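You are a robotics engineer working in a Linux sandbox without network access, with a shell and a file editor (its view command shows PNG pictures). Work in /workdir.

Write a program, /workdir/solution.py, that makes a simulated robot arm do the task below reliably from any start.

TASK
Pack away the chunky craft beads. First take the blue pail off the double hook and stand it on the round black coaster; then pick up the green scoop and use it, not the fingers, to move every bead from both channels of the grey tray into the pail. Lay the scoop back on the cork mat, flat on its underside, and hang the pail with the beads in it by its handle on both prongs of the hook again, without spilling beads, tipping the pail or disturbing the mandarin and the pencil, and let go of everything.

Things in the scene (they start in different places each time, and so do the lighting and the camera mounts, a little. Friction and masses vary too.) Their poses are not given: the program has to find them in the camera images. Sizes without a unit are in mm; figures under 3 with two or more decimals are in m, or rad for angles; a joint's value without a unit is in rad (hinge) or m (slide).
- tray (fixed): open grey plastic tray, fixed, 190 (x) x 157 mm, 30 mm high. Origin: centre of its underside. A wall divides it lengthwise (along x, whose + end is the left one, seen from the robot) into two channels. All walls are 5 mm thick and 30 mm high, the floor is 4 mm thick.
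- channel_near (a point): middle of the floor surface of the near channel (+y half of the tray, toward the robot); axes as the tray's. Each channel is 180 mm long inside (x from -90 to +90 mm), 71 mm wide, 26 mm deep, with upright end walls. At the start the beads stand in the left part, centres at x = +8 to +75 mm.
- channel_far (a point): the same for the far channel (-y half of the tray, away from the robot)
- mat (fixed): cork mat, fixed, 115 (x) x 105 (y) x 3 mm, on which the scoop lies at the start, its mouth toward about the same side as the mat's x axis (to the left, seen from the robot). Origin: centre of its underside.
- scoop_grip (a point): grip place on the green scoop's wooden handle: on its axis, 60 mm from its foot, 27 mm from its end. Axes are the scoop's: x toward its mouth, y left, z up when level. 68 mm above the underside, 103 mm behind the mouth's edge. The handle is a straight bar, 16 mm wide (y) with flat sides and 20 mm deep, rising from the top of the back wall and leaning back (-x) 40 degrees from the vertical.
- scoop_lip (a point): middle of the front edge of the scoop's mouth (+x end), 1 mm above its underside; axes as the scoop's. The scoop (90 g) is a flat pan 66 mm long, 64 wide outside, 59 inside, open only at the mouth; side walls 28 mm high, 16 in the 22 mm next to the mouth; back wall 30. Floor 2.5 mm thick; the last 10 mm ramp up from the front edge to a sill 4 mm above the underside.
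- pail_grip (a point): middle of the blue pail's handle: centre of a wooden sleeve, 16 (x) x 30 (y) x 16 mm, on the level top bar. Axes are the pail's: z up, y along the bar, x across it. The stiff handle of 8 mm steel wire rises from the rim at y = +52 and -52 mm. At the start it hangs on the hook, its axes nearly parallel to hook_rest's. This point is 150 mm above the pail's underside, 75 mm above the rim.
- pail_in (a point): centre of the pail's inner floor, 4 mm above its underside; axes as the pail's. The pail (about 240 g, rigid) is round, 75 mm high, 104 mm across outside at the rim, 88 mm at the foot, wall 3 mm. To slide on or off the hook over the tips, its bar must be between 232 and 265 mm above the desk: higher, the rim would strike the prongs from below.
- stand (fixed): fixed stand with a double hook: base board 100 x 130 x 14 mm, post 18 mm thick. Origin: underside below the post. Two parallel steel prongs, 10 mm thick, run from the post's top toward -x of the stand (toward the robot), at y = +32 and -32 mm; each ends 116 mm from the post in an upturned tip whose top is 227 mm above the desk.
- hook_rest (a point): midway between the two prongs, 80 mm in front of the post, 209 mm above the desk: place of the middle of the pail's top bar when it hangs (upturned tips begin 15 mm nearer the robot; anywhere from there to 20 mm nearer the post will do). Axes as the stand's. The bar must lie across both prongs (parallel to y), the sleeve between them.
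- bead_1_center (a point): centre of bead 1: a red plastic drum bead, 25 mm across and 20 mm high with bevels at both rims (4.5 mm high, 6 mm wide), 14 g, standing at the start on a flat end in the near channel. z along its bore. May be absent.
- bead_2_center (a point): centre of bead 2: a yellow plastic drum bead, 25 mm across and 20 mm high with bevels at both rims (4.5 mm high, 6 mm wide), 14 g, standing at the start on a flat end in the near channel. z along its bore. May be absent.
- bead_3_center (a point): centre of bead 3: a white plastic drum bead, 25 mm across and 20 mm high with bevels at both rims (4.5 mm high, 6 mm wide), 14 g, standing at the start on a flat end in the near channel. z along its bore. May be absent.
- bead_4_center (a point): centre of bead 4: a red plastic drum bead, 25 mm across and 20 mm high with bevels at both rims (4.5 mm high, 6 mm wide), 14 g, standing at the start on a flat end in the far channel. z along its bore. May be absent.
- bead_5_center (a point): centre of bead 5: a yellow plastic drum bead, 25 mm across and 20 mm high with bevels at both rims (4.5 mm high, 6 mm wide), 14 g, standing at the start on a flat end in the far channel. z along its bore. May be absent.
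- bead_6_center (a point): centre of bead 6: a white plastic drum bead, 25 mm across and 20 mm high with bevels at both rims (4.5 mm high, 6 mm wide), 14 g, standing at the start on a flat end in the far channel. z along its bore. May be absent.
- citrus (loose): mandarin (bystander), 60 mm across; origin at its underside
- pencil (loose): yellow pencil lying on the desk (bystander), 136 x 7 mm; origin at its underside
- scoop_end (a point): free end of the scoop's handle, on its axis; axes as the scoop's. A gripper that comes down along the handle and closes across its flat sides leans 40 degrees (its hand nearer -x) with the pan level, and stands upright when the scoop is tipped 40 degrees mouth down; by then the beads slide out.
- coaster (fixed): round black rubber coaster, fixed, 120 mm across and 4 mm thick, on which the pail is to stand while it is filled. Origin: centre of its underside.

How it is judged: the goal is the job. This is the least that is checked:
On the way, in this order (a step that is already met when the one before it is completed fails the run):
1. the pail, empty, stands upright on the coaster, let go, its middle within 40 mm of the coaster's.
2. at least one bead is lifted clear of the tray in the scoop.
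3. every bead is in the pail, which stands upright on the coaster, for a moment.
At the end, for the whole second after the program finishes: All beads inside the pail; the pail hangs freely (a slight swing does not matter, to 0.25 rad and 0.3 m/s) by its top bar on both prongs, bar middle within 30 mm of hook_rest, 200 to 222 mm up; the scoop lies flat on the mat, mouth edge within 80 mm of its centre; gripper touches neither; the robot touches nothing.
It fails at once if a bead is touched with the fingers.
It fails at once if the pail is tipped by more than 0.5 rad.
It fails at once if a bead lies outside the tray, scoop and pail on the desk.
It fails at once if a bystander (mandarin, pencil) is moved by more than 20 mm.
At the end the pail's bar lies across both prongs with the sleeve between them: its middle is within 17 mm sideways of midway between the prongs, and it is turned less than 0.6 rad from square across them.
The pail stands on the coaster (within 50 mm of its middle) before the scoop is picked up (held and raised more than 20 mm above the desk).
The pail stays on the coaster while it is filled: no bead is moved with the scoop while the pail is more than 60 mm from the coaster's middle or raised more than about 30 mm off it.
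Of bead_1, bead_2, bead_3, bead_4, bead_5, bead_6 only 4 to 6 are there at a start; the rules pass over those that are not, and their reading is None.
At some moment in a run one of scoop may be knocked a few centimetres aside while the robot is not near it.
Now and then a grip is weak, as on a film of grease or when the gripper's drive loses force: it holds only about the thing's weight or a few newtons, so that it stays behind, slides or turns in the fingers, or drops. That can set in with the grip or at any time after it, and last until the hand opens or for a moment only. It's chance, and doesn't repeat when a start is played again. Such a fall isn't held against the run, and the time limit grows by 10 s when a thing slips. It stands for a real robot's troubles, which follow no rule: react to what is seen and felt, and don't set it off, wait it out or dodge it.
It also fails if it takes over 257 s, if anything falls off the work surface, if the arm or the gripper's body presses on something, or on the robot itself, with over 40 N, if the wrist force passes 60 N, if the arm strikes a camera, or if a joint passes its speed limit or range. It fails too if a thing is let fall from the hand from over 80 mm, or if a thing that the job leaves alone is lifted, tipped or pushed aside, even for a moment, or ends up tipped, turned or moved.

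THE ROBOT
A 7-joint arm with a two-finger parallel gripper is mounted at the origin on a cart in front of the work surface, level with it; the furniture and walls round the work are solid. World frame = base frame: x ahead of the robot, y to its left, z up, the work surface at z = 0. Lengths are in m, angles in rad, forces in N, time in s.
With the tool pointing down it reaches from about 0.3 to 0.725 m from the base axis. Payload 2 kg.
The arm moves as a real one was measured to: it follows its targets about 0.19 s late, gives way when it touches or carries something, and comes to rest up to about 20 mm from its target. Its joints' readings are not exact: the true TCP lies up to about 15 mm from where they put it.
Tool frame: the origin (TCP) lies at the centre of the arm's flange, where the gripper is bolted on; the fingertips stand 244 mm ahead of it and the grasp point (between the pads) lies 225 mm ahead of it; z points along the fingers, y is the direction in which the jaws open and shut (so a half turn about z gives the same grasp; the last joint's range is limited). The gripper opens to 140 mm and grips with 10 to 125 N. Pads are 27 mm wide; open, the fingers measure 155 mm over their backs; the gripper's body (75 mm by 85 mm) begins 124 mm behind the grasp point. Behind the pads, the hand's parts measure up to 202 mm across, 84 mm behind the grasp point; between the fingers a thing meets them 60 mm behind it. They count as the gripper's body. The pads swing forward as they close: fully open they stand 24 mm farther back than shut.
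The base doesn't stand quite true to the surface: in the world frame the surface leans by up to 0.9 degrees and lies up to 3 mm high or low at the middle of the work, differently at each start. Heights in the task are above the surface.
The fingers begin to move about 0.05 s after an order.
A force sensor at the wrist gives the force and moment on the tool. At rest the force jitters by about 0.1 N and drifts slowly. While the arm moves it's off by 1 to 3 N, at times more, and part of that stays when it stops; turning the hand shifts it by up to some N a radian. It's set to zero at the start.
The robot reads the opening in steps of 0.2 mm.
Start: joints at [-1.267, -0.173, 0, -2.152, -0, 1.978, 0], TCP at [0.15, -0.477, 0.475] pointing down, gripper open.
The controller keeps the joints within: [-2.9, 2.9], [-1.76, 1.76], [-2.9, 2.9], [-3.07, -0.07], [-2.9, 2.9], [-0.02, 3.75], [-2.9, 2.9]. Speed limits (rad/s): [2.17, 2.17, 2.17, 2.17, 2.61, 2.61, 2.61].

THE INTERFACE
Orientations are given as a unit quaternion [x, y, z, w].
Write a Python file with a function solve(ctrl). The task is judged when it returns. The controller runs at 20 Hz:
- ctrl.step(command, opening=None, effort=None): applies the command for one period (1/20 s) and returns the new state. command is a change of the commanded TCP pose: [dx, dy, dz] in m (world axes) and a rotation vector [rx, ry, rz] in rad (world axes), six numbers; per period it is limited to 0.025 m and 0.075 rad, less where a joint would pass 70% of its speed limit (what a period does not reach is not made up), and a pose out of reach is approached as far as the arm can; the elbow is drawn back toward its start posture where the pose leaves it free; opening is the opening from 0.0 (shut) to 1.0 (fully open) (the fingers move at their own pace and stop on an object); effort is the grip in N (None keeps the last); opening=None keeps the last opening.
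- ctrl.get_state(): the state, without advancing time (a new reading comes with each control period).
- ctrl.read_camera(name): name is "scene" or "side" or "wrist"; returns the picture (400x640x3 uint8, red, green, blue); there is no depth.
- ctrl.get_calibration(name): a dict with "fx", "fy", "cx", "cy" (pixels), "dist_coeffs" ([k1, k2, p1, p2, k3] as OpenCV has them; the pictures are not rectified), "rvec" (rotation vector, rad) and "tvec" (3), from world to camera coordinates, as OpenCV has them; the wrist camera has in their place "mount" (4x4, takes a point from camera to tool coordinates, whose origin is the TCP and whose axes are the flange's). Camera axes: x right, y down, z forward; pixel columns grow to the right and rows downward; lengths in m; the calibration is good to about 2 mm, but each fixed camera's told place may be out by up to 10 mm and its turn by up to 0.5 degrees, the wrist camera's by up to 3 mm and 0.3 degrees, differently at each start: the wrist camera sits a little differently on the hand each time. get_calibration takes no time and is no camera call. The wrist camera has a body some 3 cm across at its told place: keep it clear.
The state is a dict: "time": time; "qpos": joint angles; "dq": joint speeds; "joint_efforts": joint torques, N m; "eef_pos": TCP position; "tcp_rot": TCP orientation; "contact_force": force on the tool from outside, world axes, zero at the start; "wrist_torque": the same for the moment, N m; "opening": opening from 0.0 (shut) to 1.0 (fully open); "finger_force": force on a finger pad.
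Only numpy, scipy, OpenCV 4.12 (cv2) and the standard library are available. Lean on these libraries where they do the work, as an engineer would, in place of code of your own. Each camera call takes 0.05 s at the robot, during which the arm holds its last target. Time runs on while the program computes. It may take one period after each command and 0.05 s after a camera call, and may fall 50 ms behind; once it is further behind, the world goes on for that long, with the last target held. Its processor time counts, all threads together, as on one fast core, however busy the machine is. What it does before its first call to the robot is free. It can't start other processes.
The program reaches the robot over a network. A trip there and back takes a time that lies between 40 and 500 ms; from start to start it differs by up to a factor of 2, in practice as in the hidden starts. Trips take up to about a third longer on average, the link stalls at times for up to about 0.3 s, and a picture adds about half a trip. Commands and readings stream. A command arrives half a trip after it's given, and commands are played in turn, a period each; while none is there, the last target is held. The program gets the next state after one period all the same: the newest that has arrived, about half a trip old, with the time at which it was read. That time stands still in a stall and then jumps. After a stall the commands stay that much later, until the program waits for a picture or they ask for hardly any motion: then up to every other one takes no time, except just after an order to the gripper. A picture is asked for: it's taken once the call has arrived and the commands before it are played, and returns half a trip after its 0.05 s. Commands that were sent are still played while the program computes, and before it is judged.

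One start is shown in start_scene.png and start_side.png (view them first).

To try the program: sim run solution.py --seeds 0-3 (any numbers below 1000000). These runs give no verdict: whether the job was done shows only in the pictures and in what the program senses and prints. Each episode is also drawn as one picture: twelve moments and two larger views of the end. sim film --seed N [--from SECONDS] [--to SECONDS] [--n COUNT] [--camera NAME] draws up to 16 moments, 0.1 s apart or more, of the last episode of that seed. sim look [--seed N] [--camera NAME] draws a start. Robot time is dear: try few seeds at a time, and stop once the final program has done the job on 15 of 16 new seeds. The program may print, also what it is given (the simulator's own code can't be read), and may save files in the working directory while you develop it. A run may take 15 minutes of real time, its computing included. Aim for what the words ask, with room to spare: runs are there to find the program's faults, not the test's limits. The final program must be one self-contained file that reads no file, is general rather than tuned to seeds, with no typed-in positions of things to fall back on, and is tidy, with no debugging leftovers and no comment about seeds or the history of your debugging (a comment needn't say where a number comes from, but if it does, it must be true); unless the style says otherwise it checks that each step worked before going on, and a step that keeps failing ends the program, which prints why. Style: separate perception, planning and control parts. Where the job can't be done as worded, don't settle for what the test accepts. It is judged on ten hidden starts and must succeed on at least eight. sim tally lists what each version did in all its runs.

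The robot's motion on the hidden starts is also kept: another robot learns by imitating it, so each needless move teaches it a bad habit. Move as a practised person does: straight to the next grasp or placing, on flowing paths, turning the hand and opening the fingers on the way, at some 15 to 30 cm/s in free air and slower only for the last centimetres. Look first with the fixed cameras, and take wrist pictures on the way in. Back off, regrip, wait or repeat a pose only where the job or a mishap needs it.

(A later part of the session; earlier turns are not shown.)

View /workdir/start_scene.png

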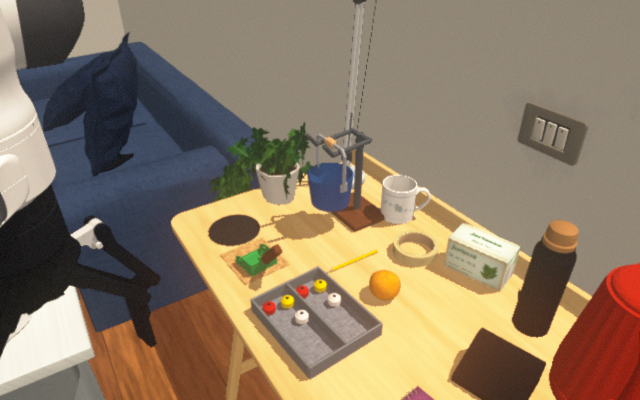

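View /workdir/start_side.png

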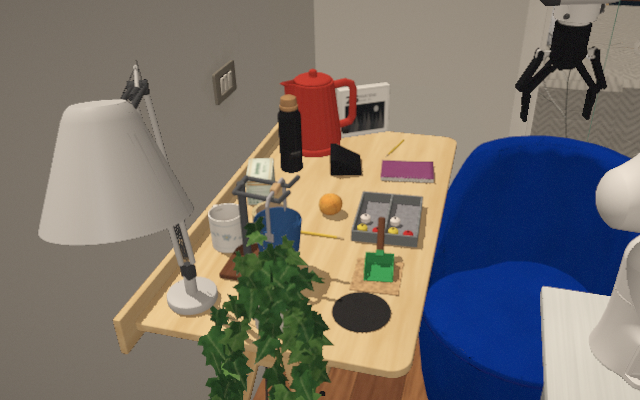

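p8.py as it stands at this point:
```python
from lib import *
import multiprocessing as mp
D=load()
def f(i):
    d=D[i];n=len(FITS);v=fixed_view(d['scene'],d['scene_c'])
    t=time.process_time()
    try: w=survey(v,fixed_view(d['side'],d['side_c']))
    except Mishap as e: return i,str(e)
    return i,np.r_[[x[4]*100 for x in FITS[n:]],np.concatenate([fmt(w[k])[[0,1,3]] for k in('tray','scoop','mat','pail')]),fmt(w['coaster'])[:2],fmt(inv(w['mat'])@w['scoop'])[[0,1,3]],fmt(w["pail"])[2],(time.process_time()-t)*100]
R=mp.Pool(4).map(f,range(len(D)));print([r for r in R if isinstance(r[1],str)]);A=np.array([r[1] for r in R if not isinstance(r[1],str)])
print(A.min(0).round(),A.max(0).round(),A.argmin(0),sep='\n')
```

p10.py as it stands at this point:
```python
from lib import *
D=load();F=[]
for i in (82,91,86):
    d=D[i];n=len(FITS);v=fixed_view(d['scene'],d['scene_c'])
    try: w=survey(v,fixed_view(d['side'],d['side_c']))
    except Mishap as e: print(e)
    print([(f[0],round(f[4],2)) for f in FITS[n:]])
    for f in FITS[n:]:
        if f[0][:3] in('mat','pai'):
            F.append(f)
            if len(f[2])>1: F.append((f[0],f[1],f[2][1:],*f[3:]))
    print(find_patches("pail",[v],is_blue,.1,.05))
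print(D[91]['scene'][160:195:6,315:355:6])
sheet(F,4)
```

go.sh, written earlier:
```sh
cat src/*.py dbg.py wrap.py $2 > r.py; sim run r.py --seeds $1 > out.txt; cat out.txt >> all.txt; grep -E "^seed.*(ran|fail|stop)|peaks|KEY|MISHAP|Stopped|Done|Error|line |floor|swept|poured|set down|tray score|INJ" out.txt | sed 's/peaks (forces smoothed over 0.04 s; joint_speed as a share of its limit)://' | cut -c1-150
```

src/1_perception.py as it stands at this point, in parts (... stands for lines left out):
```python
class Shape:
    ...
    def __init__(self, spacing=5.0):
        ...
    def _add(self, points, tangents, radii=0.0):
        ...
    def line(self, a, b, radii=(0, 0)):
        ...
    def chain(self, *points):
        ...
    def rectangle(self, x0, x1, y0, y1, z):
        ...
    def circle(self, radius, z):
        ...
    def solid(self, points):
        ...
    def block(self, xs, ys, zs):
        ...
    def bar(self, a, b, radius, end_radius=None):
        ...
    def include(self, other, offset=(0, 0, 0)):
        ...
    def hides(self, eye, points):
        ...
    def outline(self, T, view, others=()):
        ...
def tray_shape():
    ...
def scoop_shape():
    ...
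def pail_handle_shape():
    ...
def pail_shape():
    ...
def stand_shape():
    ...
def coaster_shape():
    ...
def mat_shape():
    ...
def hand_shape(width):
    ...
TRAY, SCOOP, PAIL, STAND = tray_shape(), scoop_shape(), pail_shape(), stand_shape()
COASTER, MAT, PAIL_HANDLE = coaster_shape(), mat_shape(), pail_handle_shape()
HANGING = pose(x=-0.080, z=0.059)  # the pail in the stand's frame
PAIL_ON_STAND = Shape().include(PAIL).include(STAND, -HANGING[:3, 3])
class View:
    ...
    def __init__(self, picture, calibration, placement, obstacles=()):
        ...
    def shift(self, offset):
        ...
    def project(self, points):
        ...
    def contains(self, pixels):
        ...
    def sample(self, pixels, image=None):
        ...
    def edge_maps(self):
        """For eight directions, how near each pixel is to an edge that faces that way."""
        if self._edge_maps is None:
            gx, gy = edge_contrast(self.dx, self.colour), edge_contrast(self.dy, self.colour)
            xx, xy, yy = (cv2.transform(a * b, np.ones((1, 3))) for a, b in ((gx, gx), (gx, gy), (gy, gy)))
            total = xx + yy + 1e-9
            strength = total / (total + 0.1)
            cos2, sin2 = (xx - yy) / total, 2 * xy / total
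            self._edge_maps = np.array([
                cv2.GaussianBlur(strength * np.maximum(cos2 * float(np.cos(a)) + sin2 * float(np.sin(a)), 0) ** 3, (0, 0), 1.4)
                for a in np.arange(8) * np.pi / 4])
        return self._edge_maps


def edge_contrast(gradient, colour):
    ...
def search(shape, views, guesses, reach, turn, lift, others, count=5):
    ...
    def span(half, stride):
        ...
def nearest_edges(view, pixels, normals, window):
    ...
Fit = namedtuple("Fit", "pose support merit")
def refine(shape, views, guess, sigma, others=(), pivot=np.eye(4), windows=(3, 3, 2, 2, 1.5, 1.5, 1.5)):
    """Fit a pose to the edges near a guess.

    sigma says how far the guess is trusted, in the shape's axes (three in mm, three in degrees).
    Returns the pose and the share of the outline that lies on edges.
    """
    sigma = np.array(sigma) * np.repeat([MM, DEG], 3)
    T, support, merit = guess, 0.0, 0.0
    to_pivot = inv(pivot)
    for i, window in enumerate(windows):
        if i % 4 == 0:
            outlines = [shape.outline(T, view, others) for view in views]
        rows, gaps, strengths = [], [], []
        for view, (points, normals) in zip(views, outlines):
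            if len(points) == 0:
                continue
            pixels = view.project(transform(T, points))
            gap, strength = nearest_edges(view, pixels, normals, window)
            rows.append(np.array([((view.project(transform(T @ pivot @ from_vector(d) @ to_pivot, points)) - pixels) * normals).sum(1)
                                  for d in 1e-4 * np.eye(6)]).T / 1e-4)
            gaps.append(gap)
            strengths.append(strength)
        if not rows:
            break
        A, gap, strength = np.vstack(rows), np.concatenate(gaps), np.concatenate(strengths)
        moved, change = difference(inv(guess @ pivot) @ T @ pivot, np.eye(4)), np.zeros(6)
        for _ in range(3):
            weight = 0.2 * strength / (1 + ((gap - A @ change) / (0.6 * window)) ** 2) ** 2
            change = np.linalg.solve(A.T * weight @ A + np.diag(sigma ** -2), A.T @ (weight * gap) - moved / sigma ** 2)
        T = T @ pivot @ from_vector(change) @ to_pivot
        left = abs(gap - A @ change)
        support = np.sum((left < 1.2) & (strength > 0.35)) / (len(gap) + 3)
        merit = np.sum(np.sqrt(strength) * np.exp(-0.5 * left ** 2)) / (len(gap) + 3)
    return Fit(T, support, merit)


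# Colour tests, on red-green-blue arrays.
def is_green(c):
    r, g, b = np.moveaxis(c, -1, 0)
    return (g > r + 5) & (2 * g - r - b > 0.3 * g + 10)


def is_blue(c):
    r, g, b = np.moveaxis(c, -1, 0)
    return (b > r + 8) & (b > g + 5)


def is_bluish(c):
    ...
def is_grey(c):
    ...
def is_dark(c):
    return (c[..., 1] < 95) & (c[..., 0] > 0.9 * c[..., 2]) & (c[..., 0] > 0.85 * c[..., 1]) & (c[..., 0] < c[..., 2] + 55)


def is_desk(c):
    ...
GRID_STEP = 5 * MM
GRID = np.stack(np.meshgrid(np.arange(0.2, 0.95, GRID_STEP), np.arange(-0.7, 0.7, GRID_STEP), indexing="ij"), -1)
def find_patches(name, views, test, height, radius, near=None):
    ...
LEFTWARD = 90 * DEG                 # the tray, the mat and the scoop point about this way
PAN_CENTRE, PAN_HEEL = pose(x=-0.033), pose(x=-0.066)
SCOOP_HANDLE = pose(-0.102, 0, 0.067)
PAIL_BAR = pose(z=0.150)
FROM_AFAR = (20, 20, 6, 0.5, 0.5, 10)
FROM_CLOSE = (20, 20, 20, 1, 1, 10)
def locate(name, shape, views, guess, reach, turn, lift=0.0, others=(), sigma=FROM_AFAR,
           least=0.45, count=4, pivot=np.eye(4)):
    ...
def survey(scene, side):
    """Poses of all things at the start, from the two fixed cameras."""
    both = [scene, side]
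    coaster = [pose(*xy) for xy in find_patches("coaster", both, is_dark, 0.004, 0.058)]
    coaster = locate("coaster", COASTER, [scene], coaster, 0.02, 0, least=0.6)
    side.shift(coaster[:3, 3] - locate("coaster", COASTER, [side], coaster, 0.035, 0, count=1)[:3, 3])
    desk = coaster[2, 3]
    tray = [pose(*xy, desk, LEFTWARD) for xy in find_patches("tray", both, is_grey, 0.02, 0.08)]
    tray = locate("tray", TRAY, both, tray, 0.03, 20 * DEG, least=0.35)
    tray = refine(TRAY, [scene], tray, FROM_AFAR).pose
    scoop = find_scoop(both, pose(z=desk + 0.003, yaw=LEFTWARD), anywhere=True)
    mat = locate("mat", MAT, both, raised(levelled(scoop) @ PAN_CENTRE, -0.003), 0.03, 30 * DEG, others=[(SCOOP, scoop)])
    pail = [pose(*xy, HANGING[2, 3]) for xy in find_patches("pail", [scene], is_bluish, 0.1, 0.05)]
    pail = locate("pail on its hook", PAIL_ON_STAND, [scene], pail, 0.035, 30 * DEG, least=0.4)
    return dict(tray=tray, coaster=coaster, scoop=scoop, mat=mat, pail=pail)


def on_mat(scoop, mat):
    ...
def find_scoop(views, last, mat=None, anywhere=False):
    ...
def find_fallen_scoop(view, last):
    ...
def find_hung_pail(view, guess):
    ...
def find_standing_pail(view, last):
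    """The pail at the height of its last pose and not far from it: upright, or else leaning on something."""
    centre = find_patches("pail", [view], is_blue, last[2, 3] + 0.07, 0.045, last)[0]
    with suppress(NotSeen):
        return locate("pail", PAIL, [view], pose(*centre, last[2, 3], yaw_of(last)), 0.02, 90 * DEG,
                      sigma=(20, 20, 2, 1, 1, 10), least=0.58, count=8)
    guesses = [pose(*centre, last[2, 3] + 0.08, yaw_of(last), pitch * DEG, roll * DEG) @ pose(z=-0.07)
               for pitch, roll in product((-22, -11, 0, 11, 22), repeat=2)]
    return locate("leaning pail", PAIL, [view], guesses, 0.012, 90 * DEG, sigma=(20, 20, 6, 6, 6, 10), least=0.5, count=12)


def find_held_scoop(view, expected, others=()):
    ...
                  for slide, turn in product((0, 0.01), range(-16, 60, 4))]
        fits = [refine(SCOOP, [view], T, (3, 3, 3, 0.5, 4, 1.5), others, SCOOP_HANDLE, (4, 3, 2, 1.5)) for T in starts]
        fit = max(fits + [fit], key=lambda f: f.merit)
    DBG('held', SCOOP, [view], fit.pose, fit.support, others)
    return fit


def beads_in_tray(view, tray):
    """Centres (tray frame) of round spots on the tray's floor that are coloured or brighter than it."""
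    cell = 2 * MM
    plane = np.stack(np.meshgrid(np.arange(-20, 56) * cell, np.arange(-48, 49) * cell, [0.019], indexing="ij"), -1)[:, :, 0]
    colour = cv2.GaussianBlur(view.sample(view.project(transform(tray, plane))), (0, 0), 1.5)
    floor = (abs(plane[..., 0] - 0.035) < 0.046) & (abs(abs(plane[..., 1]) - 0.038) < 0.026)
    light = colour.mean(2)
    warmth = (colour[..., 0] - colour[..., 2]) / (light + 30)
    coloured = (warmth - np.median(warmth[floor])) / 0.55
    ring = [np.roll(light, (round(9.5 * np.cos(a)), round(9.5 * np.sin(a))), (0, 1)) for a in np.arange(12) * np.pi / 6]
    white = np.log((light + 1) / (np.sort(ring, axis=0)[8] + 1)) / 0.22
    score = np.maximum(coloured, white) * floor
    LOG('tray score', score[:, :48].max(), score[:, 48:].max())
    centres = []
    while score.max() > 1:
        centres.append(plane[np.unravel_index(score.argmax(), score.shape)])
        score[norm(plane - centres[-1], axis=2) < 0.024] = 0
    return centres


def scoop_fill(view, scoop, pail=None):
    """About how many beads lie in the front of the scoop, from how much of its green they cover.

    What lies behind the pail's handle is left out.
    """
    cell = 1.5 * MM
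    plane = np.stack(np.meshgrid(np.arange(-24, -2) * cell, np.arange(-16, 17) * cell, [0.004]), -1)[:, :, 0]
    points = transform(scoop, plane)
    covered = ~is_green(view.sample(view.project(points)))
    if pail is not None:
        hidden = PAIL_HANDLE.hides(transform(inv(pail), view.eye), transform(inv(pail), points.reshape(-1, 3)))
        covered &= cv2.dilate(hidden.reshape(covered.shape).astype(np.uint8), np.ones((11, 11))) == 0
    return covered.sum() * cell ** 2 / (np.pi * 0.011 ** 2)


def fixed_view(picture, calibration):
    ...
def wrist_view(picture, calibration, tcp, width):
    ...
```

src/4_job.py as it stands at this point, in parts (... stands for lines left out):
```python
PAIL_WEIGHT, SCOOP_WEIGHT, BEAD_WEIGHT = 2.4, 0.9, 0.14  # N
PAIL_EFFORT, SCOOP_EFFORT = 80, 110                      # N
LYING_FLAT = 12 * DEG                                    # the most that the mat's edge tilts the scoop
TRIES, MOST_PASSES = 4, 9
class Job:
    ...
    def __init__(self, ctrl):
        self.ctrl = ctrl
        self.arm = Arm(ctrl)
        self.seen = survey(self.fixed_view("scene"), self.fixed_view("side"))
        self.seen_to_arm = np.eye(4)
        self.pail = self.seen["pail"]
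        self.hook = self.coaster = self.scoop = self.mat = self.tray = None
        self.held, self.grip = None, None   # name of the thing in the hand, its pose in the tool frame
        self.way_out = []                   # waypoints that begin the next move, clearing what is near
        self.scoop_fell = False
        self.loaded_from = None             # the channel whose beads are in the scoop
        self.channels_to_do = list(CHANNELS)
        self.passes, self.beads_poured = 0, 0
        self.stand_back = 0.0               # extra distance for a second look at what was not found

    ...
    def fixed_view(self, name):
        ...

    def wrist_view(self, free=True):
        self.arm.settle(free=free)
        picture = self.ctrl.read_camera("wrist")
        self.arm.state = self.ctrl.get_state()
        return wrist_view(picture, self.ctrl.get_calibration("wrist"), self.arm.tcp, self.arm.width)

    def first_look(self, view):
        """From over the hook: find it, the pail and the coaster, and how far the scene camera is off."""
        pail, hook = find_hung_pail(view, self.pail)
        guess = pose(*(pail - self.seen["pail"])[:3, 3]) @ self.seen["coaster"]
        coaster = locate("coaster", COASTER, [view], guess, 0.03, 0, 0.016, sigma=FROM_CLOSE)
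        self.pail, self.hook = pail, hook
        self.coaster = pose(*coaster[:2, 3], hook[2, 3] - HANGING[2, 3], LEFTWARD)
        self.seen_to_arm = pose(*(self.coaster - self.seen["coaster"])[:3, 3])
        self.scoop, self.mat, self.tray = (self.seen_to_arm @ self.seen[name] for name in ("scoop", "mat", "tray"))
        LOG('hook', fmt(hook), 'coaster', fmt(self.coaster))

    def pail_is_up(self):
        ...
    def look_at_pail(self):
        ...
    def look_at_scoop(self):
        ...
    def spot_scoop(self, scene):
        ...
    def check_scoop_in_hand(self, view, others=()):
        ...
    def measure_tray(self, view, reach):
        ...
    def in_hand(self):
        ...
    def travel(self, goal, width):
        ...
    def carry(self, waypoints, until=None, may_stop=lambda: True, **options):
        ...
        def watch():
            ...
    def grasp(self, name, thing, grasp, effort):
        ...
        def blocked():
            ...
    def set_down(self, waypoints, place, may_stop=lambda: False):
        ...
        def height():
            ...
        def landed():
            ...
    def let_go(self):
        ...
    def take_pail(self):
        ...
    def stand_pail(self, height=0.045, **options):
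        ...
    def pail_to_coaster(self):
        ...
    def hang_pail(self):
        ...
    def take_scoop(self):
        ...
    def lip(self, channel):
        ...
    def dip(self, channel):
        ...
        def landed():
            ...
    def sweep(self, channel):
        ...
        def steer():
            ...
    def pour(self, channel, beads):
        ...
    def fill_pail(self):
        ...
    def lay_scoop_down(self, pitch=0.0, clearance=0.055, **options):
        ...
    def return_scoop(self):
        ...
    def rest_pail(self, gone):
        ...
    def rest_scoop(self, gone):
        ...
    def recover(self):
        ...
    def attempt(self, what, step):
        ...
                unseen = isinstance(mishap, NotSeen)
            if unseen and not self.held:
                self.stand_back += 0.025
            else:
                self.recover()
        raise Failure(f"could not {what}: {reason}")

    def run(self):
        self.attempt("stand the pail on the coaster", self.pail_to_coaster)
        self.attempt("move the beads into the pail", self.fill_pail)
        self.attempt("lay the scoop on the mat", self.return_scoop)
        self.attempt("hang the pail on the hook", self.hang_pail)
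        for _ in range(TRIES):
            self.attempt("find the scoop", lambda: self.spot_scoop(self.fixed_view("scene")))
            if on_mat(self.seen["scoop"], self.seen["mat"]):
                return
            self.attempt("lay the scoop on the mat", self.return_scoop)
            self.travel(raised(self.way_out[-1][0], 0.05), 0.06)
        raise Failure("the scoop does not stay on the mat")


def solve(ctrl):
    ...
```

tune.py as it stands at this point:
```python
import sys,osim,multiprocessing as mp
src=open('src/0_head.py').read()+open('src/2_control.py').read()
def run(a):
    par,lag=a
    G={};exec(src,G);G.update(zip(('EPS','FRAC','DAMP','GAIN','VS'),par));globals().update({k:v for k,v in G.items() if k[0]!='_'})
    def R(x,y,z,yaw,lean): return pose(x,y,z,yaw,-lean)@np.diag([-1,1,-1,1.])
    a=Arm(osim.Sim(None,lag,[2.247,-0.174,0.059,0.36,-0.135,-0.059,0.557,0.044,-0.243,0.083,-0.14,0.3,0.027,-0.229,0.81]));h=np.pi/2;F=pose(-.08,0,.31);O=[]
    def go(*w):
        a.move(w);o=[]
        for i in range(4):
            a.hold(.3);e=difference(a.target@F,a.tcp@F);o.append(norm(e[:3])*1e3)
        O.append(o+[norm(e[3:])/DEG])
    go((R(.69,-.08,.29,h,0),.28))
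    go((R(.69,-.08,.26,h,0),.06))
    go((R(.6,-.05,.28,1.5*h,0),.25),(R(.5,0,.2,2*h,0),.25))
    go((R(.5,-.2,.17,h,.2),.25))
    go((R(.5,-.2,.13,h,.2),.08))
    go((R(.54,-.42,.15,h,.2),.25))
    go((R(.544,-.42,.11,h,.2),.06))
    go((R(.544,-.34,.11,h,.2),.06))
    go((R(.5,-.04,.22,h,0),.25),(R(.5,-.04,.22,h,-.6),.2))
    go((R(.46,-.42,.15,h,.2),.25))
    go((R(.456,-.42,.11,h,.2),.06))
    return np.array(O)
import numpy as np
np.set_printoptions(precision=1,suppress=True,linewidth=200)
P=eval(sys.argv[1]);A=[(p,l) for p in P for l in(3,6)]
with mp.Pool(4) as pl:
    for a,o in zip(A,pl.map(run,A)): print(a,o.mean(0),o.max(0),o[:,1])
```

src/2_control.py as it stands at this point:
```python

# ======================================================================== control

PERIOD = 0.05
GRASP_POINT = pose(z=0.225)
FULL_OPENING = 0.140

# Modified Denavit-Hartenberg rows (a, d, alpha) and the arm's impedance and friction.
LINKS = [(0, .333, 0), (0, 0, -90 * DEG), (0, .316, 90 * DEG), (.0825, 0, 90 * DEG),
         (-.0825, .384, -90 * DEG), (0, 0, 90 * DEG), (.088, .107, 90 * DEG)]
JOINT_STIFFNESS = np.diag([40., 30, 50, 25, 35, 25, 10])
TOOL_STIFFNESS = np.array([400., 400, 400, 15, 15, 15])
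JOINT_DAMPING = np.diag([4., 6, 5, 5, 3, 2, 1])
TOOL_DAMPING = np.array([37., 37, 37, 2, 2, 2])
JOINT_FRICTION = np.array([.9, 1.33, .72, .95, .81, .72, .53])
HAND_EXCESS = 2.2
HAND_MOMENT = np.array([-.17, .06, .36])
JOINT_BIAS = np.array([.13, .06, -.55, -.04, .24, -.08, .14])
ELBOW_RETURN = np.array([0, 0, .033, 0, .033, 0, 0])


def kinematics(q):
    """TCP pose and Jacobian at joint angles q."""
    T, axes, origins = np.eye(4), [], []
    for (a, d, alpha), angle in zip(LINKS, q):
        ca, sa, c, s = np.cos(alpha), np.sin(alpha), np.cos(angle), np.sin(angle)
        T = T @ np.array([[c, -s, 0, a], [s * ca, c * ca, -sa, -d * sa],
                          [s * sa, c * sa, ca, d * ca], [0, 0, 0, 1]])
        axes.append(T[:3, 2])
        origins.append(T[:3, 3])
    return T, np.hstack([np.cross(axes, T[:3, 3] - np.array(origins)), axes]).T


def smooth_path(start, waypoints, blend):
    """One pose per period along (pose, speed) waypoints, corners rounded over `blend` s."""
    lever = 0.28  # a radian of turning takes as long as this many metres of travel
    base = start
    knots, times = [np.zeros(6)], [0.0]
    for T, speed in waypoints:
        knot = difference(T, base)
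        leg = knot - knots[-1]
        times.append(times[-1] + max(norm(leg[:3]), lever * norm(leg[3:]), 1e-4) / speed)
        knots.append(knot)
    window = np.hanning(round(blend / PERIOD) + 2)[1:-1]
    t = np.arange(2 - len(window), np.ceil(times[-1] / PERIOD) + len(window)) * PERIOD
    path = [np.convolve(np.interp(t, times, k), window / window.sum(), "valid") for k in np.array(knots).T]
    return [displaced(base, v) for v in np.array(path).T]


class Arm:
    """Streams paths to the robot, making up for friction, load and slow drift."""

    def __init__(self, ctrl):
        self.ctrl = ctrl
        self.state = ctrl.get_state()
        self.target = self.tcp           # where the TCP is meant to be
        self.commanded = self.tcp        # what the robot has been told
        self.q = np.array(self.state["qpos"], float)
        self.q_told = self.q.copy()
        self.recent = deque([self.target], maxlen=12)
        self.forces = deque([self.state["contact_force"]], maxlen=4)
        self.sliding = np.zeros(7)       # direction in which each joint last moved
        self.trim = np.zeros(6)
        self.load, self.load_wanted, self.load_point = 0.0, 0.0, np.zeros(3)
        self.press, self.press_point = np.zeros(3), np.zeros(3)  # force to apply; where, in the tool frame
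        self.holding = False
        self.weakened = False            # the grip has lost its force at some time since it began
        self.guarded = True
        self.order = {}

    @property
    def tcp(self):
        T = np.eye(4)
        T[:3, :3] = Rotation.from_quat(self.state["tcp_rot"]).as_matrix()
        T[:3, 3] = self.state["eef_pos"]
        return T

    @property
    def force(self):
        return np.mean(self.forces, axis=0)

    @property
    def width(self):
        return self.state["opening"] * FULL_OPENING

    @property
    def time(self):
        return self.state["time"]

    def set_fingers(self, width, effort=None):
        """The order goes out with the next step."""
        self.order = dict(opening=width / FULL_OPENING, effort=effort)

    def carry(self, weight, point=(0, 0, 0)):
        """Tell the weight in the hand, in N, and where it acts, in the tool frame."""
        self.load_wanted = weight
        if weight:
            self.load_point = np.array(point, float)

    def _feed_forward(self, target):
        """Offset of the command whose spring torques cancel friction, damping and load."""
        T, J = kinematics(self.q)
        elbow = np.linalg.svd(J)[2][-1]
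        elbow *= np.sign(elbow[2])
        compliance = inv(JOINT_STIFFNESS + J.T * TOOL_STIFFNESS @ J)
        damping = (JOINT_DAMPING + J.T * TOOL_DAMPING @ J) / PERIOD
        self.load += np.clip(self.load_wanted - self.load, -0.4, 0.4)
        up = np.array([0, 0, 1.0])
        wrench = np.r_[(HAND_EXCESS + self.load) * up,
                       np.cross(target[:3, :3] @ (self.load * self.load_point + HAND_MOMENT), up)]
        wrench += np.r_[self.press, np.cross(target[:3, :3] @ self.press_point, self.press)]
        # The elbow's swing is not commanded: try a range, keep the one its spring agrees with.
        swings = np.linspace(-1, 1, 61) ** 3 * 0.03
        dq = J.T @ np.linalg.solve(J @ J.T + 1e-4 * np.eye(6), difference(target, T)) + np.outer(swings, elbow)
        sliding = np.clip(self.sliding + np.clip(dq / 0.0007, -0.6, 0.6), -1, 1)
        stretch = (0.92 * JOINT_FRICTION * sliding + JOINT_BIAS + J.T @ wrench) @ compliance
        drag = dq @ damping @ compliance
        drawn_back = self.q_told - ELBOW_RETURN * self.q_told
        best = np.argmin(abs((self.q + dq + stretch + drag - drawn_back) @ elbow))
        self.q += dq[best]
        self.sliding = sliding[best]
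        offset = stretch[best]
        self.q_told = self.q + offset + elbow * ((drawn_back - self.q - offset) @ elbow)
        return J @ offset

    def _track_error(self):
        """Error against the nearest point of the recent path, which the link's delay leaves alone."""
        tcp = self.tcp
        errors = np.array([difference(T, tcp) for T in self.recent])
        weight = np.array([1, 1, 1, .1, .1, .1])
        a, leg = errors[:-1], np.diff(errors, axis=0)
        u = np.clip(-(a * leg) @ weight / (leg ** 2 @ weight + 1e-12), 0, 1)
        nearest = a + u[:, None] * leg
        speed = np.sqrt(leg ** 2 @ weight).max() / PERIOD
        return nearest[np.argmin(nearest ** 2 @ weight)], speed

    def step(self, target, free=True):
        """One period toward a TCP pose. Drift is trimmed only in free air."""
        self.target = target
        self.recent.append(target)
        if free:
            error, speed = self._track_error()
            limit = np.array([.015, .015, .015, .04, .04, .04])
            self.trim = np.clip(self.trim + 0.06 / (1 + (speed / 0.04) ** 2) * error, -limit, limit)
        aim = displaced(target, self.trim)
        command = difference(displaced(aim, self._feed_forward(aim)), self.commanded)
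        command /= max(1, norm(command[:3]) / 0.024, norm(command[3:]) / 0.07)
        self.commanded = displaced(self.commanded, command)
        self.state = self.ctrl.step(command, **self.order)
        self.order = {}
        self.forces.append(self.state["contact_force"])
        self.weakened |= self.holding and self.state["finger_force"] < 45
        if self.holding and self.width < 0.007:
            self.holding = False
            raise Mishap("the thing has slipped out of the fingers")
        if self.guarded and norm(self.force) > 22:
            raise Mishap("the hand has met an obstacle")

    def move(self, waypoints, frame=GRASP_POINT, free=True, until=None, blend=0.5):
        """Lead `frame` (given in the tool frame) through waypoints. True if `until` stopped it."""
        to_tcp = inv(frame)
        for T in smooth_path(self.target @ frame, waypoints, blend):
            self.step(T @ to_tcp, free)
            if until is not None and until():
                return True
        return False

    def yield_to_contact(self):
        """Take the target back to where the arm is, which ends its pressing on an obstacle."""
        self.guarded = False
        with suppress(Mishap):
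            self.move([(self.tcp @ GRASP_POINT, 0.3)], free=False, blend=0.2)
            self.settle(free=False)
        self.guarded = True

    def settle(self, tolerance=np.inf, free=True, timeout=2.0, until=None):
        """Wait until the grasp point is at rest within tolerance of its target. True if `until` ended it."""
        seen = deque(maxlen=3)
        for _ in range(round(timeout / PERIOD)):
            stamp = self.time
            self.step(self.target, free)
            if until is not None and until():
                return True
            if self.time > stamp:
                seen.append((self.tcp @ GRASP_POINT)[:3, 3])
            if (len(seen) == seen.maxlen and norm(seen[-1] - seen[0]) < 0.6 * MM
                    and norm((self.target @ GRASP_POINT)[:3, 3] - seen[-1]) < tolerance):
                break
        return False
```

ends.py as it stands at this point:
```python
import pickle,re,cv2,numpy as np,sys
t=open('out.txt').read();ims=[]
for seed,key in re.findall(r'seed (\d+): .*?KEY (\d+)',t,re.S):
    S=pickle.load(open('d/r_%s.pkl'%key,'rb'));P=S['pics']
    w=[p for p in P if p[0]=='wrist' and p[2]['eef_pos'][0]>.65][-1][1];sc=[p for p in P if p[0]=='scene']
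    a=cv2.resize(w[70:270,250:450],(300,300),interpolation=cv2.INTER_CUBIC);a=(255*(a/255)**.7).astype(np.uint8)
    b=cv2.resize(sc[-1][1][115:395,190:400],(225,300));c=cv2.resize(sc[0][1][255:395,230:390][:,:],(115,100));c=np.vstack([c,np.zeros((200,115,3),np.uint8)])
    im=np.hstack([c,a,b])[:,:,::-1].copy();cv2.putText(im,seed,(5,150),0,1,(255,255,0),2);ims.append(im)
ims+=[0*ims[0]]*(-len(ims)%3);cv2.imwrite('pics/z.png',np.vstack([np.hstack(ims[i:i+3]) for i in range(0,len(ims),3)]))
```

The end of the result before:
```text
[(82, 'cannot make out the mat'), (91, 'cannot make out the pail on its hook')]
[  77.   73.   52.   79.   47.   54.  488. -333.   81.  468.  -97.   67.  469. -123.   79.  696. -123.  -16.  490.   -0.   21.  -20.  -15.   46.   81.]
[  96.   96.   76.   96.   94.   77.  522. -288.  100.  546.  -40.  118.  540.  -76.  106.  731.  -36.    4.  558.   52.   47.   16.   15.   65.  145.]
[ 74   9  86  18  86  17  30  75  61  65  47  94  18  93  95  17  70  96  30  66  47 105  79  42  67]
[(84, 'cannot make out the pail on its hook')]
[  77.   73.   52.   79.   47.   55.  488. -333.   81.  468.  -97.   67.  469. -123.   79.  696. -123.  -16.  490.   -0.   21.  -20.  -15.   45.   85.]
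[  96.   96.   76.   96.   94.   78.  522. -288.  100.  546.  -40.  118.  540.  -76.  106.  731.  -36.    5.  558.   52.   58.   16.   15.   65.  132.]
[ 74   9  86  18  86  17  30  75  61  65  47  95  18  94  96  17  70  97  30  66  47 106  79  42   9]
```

```bash
cd /workdir && python3 - <<'E'
p='src/1_perception.py';s=open(p).read()
s=s.replace('''    pail = [pose(*xy, HANGING[2, 3]) for xy in find_patches("pail", [scene], is_bluish, 0.1, 0.05)]
''','''    pail = [pose(*xy, HANGING[2, 3]) for test in (is_blue, is_bluish)
            for xy in find_patches("pail", [scene], test, 0.1, 0.05)]
''')
s=s.replace('''    mat = locate("mat", MAT, both, raised(levelled(scoop) @ PAN_CENTRE, -0.003), 0.03, 30 * DEG, others=[(SCOOP, scoop)])
''','''    mat = raised(levelled(scoop) @ PAN_CENTRE, -0.003)
    mat = locate("mat", MAT, both, mat, 0.022, 30 * DEG, 0, [(SCOOP, scoop)], (10, 10, 2, 0.5, 0.5, 10), 0.3, count=8)
''')
open(p,'w').write(s)
E
cat >> p8.py <<'E'
print([(r[0],r[1][4].round(),r[1][20:23].round()) for r in R if not isinstance(r[1],str) and r[1][4]<70])
E
OMP_NUM_THREADS=1 python3 p8.py; sed -i 's/(82,91,86)/(82,91,84,87)/' p10.py;  OMP_NUM_THREADS=1 python3 p10.py >/dev/null
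```

View /workdir/pics/z.png

```text
[]
[  77.   73.   52.   79.   54.   55.  488. -333.   81.  468.  -97.   67.  468. -123.   78.  696. -123.  -16.  490.   -0.   18.  -20.  -15.   45.   99.]
[  96.   96.   76.   96.   96.   77.  522. -288.  100.  546.  -40.  118.  540.  -76.  106.  731.  -36.    4.  558.   52.   53.   16.   14.   65.  126.]
[ 74   9  87  18  82  17  30  75  61  65  47  96  18  95  97  17  70  98  30  66   8 107  79  42  46]
[(0, np.float64(56.0), array([36., 16., 12.])), (8, np.float64(69.0), array([18.,  8., -5.])), (22, np.float64(67.0), array([25.,  4., -7.])), (23, np.float64(61.0), array([30., 10., 11.])), (49, np.float64(62.0), array([28.,  3., 14.])), (59, np.float64(67.0), array([36.,  2.,  6.])), (82, np.float64(54.0), array([53., 13.,  3.])), (87, np.float64(65.0), array([45., -7.,  1.]))]
```

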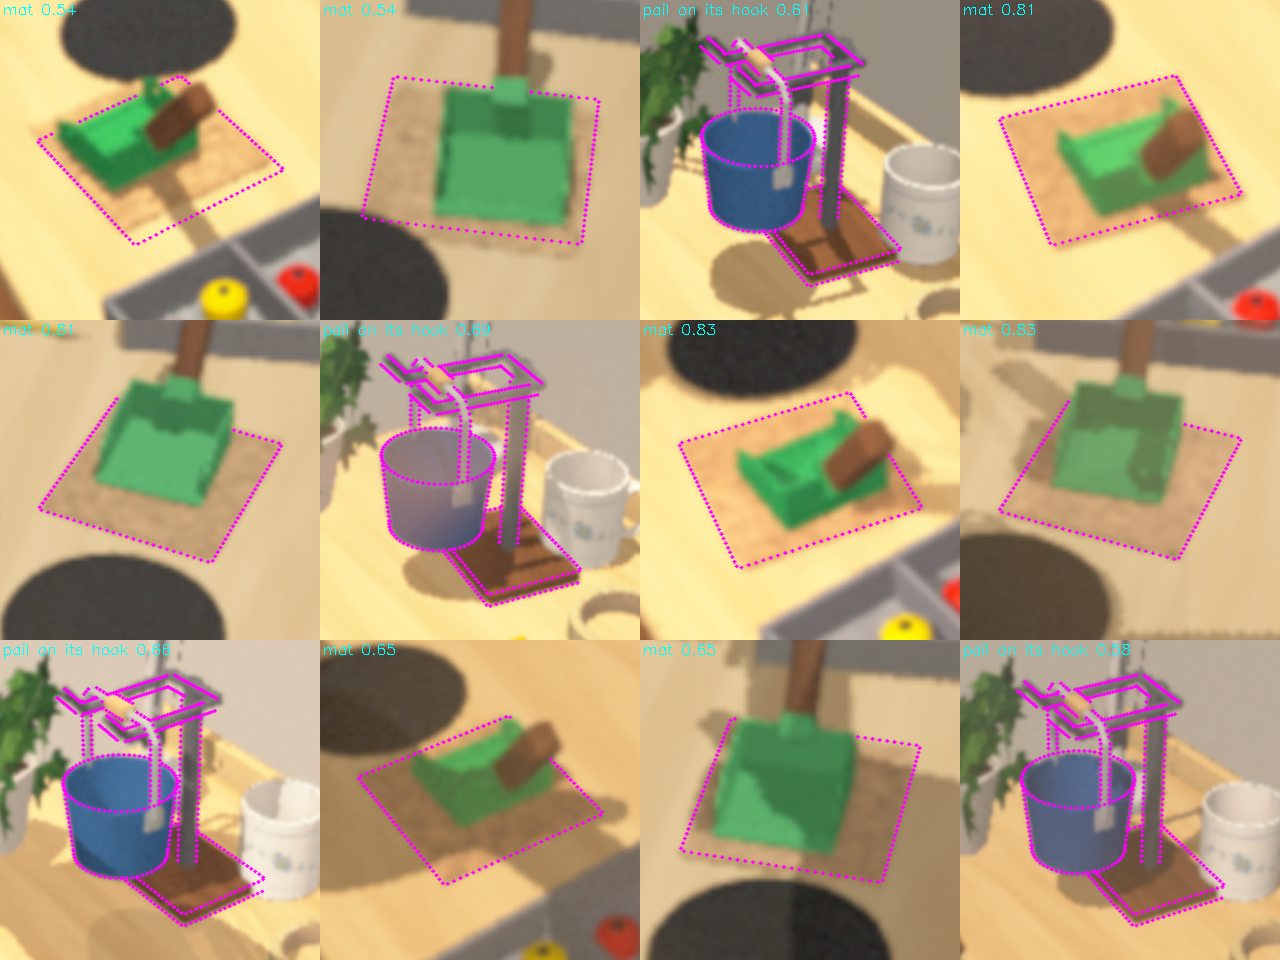

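```bash
cd /workdir && python3 - <<'E'
p='src/4_job.py';s=open(p).read()
s=s.replace('''        self.seen = survey(self.fixed_view("scene"), self.fixed_view("side"))
        self.seen_to_arm = np.eye(4)
        self.pail = self.seen["pail"]
        self.hook = self.coaster = self.scoop = self.mat = self.tray = None
''','''        self.seen, self.seen_to_arm = {}, np.eye(4)
        self.pail = self.hook = self.coaster = self.scoop = self.mat = self.tray = None
''')
s=s.replace('''    def first_look(self, view):''','''    def look_round(self):
        self.seen = survey(self.fixed_view("scene"), self.fixed_view("side"))
        self.pail = self.seen["pail"]

    def first_look(self, view):''')
s=s.replace('''    def run(self):
''','''    def run(self):
        self.attempt("find the things on the desk", self.look_round)
''')
open(p,'w').write(s)
p='src/2_control.py';s=open(p).read()
s=s.replace('''HAND_EXCESS = 2.2
HAND_MOMENT = np.array([-.17, .06, .36])
JOINT_BIAS = np.array([.13, .06, -.55, -.04, .24, -.08, .14])
ELBOW_RETURN = np.array([0, 0, .033, 0, .033, 0, 0])
''','''# What the robot's own gravity compensation leaves over.
HAND_EXCESS = 2.2                                              # weight, N
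HAND_MOMENT = np.array([-.17, .06, .36])                       # weight times lever in the tool frame, N m
JOINT_BIAS = np.array([.13, .06, -.55, -.04, .24, -.08, .14])  # N m
ELBOW_RETURN = np.array([0, 0, .033, 0, .033, 0, 0])           # share by which joints are drawn to zero each period
''')
s=s.replace("# Modified Denavit-Hartenberg rows (a, d, alpha) and the arm's impedance and friction.","# Modified Denavit-Hartenberg rows (a, d, alpha) and a model of the arm's impedance and friction.")
s=s.replace("# What the robot's own gravity compensation leaves over.","# Steady loads that the model makes up for.")
s=s.replace('''FULL_OPENING = 0.140
''','''FULL_OPENING = 0.140
WEAK_GRIP, HARD_CONTACT = 45, 22  # N
''').replace('self.state["finger_force"] < 45','self.state["finger_force"] < WEAK_GRIP').replace("norm(self.force) > 22","norm(self.force) > HARD_CONTACT")
open(p,'w').write(s)
p='src/1_perception.py';s=open(p).read()
s=s.replace('''            self._edge_maps = np.array([
                cv2.GaussianBlur(strength * np.maximum(cos2 * float(np.cos(a)) + sin2 * float(np.sin(a)), 0) ** 3, (0, 0), 1.4)
                for a in np.arange(8) * np.pi / 4])
''','''            facing = [cos2 * float(np.cos(a)) + sin2 * float(np.sin(a)) for a in np.arange(8) * np.pi / 4]
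            self._edge_maps = np.array([cv2.GaussianBlur(strength * f.clip(0) ** 3, (0, 0), 1.4) for f in facing])
''')
s=s.replace('''            rows.append(np.array([((view.project(transform(T @ pivot @ from_vector(d) @ to_pivot, points)) - pixels) * normals).sum(1)
                                  for d in 1e-4 * np.eye(6)]).T / 1e-4)
''','''            nudged = [view.project(transform(T @ pivot @ from_vector(d) @ to_pivot, points)) for d in 1e-4 * np.eye(6)]
            rows.append(((nudged - pixels) * normals).sum(2).T / 1e-4)
''')
s=s.replace('''    return (c[..., 1] < 95) & (c[..., 0] > 0.9 * c[..., 2]) & (c[..., 0] > 0.85 * c[..., 1]) & (c[..., 0] < c[..., 2] + 55)
''','''    r, g, b = np.moveaxis(c, -1, 0)
    return (g < 95) & (r > 0.9 * b) & (r > 0.85 * g) & (r < b + 55)
''')
s=s.replace('''    plane = np.stack(np.meshgrid(np.arange(-20, 56) * cell, np.arange(-48, 49) * cell, [0.019], indexing="ij"), -1)[:, :, 0]
''','''    plane = level_grid(np.arange(-20, 56) * cell, np.arange(-48, 49) * cell, 0.019)
''').replace('''    plane = np.stack(np.meshgrid(np.arange(-24, -2) * cell, np.arange(-16, 17) * cell, [0.004]), -1)[:, :, 0]
''','''    plane = level_grid(np.arange(-24, -2) * cell, np.arange(-16, 17) * cell, 0.004)
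''').replace('''def beads_in_tray(view''','''def level_grid(xs, ys, z):
    return np.stack(np.meshgrid(xs, ys, [z], indexing="ij"), -1)[:, :, 0]


def beads_in_tray(view''')
s=s.replace("# Colour tests, on red-green-blue arrays.\n","# Colour tests, on red-green-blue arrays.\n")
open(p,'w').write(s)
E
cat > build.sh <<'E'
cat src/*.py | grep -vE '^\s*(LOG|DBG)\(' > solution.py; python3 -m py_compile solution.py; grep -nE 'LOG|DBG|fmt\(|seed|open\(' solution.py; awk 'length>120{print FILENAME":"FNR": "length}' solution.py; python3 -m pyflakes solution.py 2>&1 | head; wc solution.py
E
sh build.sh; OMP_NUM_THREADS=1 python3 p8.py | head -3
```

```text
solution.py:553: 123
solution.py:567: 123
solution.py:1020: 122
 1394  7993 64284 solution.py
[]
[  77.   73.   52.   79.   54.   55.  488. -333.   81.  468.  -97.   67.  468. -123.   78.  696. -123.  -16.  490.   -0.   18.  -20.  -15.   45.  108.]
[  96.   96.   76.   96.   96.   77.  522. -288.  100.  546.  -40.  118.  540.  -76.  106.  731.  -36.    4.  558.   52.   53.   16.   14.   65.  307.]
```

```bash
cd /workdir && python3 - <<'E'
p='src/1_perception.py';s=open(p).read()
s=s.replace('''    return locate("leaning pail", PAIL, [view], guesses, 0.012, 90 * DEG, sigma=(20, 20, 6, 6, 6, 10), least=0.5, count=12)''','''    return locate("leaning pail", PAIL, [view], guesses, 0.012, 90 * DEG,
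                  sigma=(20, 20, 6, 6, 6, 10), least=0.5, count=12)''')
open(p,'w').write(s)
E
sed -n '553p;567p;1020p' solution.py; sh go.sh 10-13; python3 ends.py
```

View /workdir/pics/z.png

```text
    stand = locate("hook", STAND, [view], both @ inv(HANGING), 0.01, 3 * DEG, 0, [(PAIL, both)], (10, 10, 3, 1, 1, 3), 0.4)
    return locate("leaning pail", PAIL, [view], guesses, 0.012, 90 * DEG, sigma=(20, 20, 6, 6, 6, 10), least=0.5, count=12)
            self.scoop = find_scoop([view], at_height(self.scoop, self.mat[2, 3] + 0.003), self.mat if near_mat else None)
seed 10: ran (78.58 s, 7.38 s of it while the program computed)
   {'wrist_N': 12.06, 'joint_speed': 0.64}
    KEY 168350
     20.26 MISHAP the grip on the scoop has gone weak
    Done.
seed 11: ran (80.25 s, 6.61 s of it while the program computed)
   {'wrist_N': 8.94, 'joint_speed': 0.59}
    KEY 152417
     54.46 MISHAP the grip on the pail has gone weak
    Done.
seed 12: ran (69.2 s, 6.12 s of it while the program computed)
   {'wrist_N': 8.89, 'joint_speed': 0.55}
    KEY 142080
     18.65 MISHAP the grip on the scoop has gone weak
    Done.
seed 13: ran (74.82 s, 6.22 s of it while the program computed)
   {'wrist_N': 11.07, 'joint_speed': 0.54}
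    KEY 145677
     52.58 MISHAP the grip on the pail has gone weak
    Done.
```

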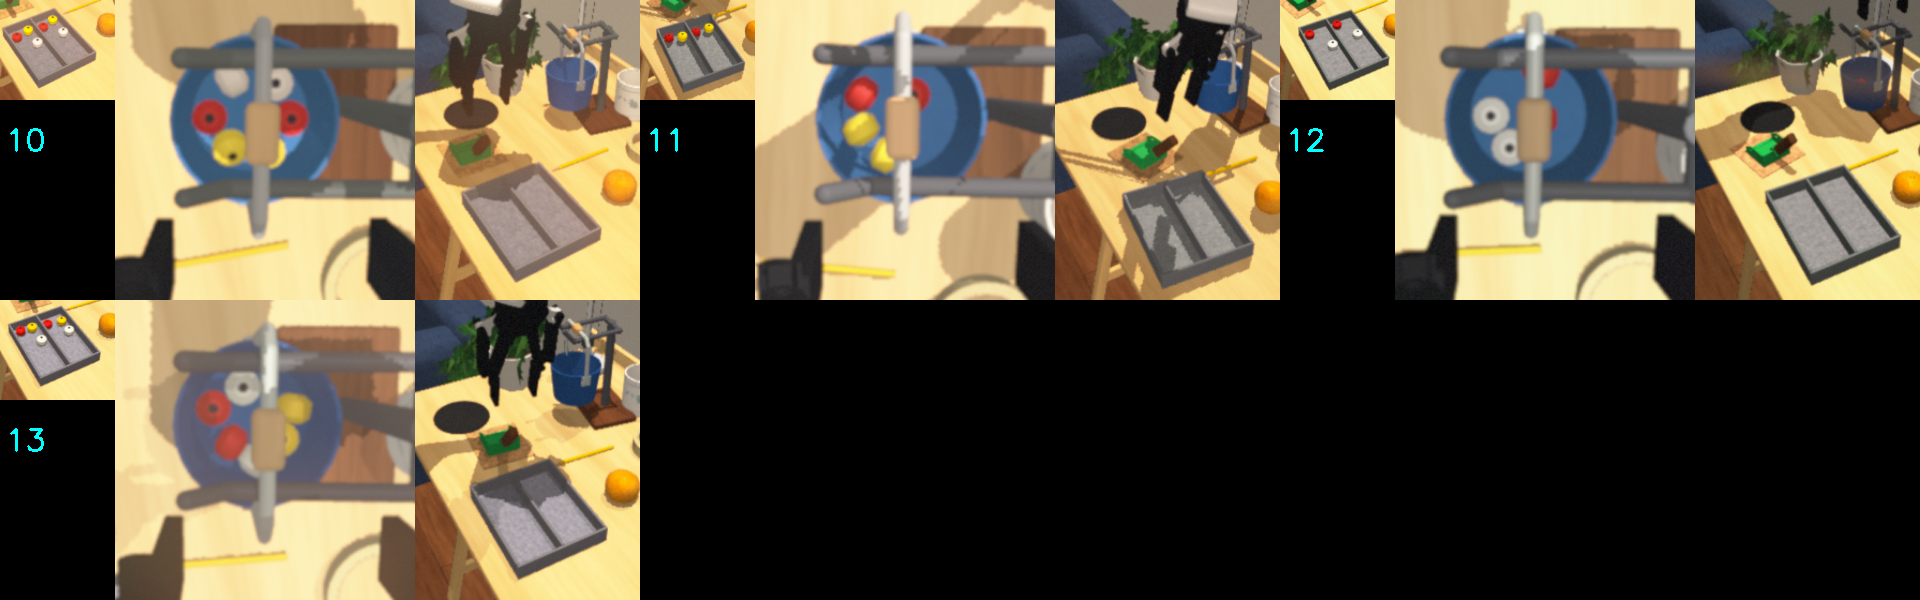

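```bash
cd /workdir && grep -E "^seed|spotted|MISHAP| scoop \[|set down" out.txt | cut -c1-170; cat > ff.py <<'E'
import pickle,sys,numpy as np,re
for k in re.findall(r'KEY (\d+)',open('out.txt').read()):
    S=pickle.load(open('d/r_%s.pkl'%k,'rb'))
    for l in S['log']:
        if 'weak' in l:
            t=float(l.split()[0]);print(k,t,[round(s['finger_force']) for s in S['states'] if t-1<s['time']<t+.6])
E
python3 ff.py
```

```text
seed 10: ran (78.58 s, 7.38 s of it while the program computed)
     13.30 set down True [  0.9   3.1   2.    5.1  -1.9 -13.2]
     14.69 spotted [39.5  2.   3.  -9.3 -0.4  0.1]
     18.11 scoop [492.6 -69.3   7.1  78.5  -0.1   0.2] mat [ 493.3 -108.4    4.6   88.5    0.    -0. ]
     20.26 MISHAP the grip on the scoop has gone weak
     23.43 scoop [487.9 -70.5   6.6  78.5  -0.    0.2] mat [ 491.3 -110.2    4.1   88.7    0.    -0. ]
     54.61 set down True [ 0.6 -0.   0.3 -1.1  3.3 -2.3]
     66.17 set down True [-1.9 -3.3  0.8 -9.4  1.1 -3. ]
     68.94 spotted [ 83.9 -20.8   4.9   5.6  -2.8  -0.7]
     71.67 scoop [515.3 -29.   11.5  94.7  -5.1   0.1] mat [ 493.6 -109.     6.1   88.5    0.    -0. ]
     75.27 set down True [-1.1  0.   1.1  2.8  1.4 -0.3]
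     77.07 spotted [36.5  2.3  3.1 -0.  -0.4  0.2]
seed 11: ran (80.25 s, 6.61 s of it while the program computed)
     12.96 set down True [  0.1   2.3  -1.8   5.   -0.1 -11.1]
     13.96 spotted [28.8 -8.3  2.9  4.5  0.4  0.5]
     17.32 scoop [536.6 -94.3   1.5 108.5   0.   -0.1] mat [ 537.4 -123.1   -1.   103.1    0.1   -0. ]
     46.90 set down True [-0.7  0.4 -0.4 -2.3  2.  -0.2]
     54.46 MISHAP the grip on the pail has gone weak
     57.11 set down True [  0.5   0.    0.4   0.    0.4 -11.9]
     67.23 set down True [ 0.1 -3.4  4.9 -8.9  2.4  2.4]
     70.65 spotted [70.1 -0.5  0.5 -4.1  0.2  0.1]
     73.22 scoop [517.9 -59.4  -2.1  99.2   1.3  -0.4] mat [ 537.3 -123.6   -1.3  103.4    0.2   -0. ]
     76.87 set down True [-1.8  0.7 -2.  -0.8  1.4 -0.6]
     78.74 spotted [35.3 -2.   2.9 -1.4  0.3  0.3]
seed 12: ran (69.2 s, 6.12 s of it while the program computed)
     12.26 set down True [ -0.1   2.5  -2.8   4.8   0.2 -11.8]
     13.38 spotted [ 47.3 -20.2   0.9   6.3  -0.2  -1.2]
     16.61 scoop [505.4 -64.5   6.7 108.3   0.1  -0.1] mat [ 499.5 -109.1    6.   102.1    0.1   -0.1]
     18.65 MISHAP the grip on the scoop has gone weak
     22.04 scoop [502.9 -67.    7.2 107.9   0.1  -0. ] mat [ 499.  -111.     4.5  101.8    0.1   -0.1]
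     53.78 set down True [ 0.2 -0.4  0.8 -4.7  4.4  0.3]
     64.48 set down True [-1.7 -3.2  1.2 -8.6  1.1  0.9]
     67.62 spotted [31.5 -0.4  2.9 -0.7  0.6 -0.2]
seed 13: ran (74.82 s, 6.22 s of it while the program computed)
     12.52 set down True [ -0.6   2.7   2.3   6.    2.8 -13.7]
     13.51 spotted [ 43.3 -13.    2.9 -10.9  -0.2  -0. ]
     16.98 scoop [555.9 -83.7  10.7  72.9  -0.   -0.1] mat [ 540.  -121.5    8.    83.8   -0.     0. ]
     46.81 set down True [ 0.5 -0.8 -1.1 -1.5  1.9 -2.8]
     52.58 MISHAP the grip on the pail has gone weak
     62.33 set down True [ -3.4  -3.3   4.2 -10.5   3.9  -2.5]
     65.23 spotted [ -7.  -21.6  12.   -0.4  -9.5  -0.8]
     68.06 scoop [ 557.7 -133.4   17.2   84.6   -9.1    0.1] mat [ 539.2 -123.2    6.3   83.3    0.     0. ]
     71.65 set down True [0.5 5.4 2.1 1.1 0.3 0.8]
     73.34 spotted [40.4 -3.   2.9 -0.8  0.1  0.2]
seed 10 drawn, picture: /workdir/pics/film_170_10.png
seed 11 drawn, picture: /workdir/pics/film_170_11.png
seed 12 drawn, picture: /workdir/pics/film_170_12.png
seed 13 drawn, picture: /workdir/pics/film_170_13.png
168350 20.26 [0, 0, 0, 0, 0, 0, 0, 0, 0, 0, 0, 0, 0, 0, 0, 107, 107, 107, 107, 108, 25, 9, 8, 7, 0, 0, 0, 0, 0, 0, 0, 0]
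152417 54.46 [78, 78, 78, 78, 78, 78, 78, 78, 78, 78, 78, 78, 78, 78, 78, 78, 78, 78, 78, 42, 24, 82, 83, 83, 83, 83, 83, 83, 83, 83, 83, 83]
142080 18.65 [0, 0, 0, 0, 0, 0, 0, 0, 0, 0, 0, 0, 0, 22, 107, 107, 107, 108, 77, 14, 5, 4, 4, 0, 0, 0, 0, 0, 0, 0, 0]
145677 52.58 [0, 0, 0, 0, 0, 0, 0, 0, 0, 0, 0, 0, 0, 0, 0, 79, 79, 79, 79, 79, 18, 7, 6, 6, 0, 0, 0, 0, 0, 0, 0, 0]
```

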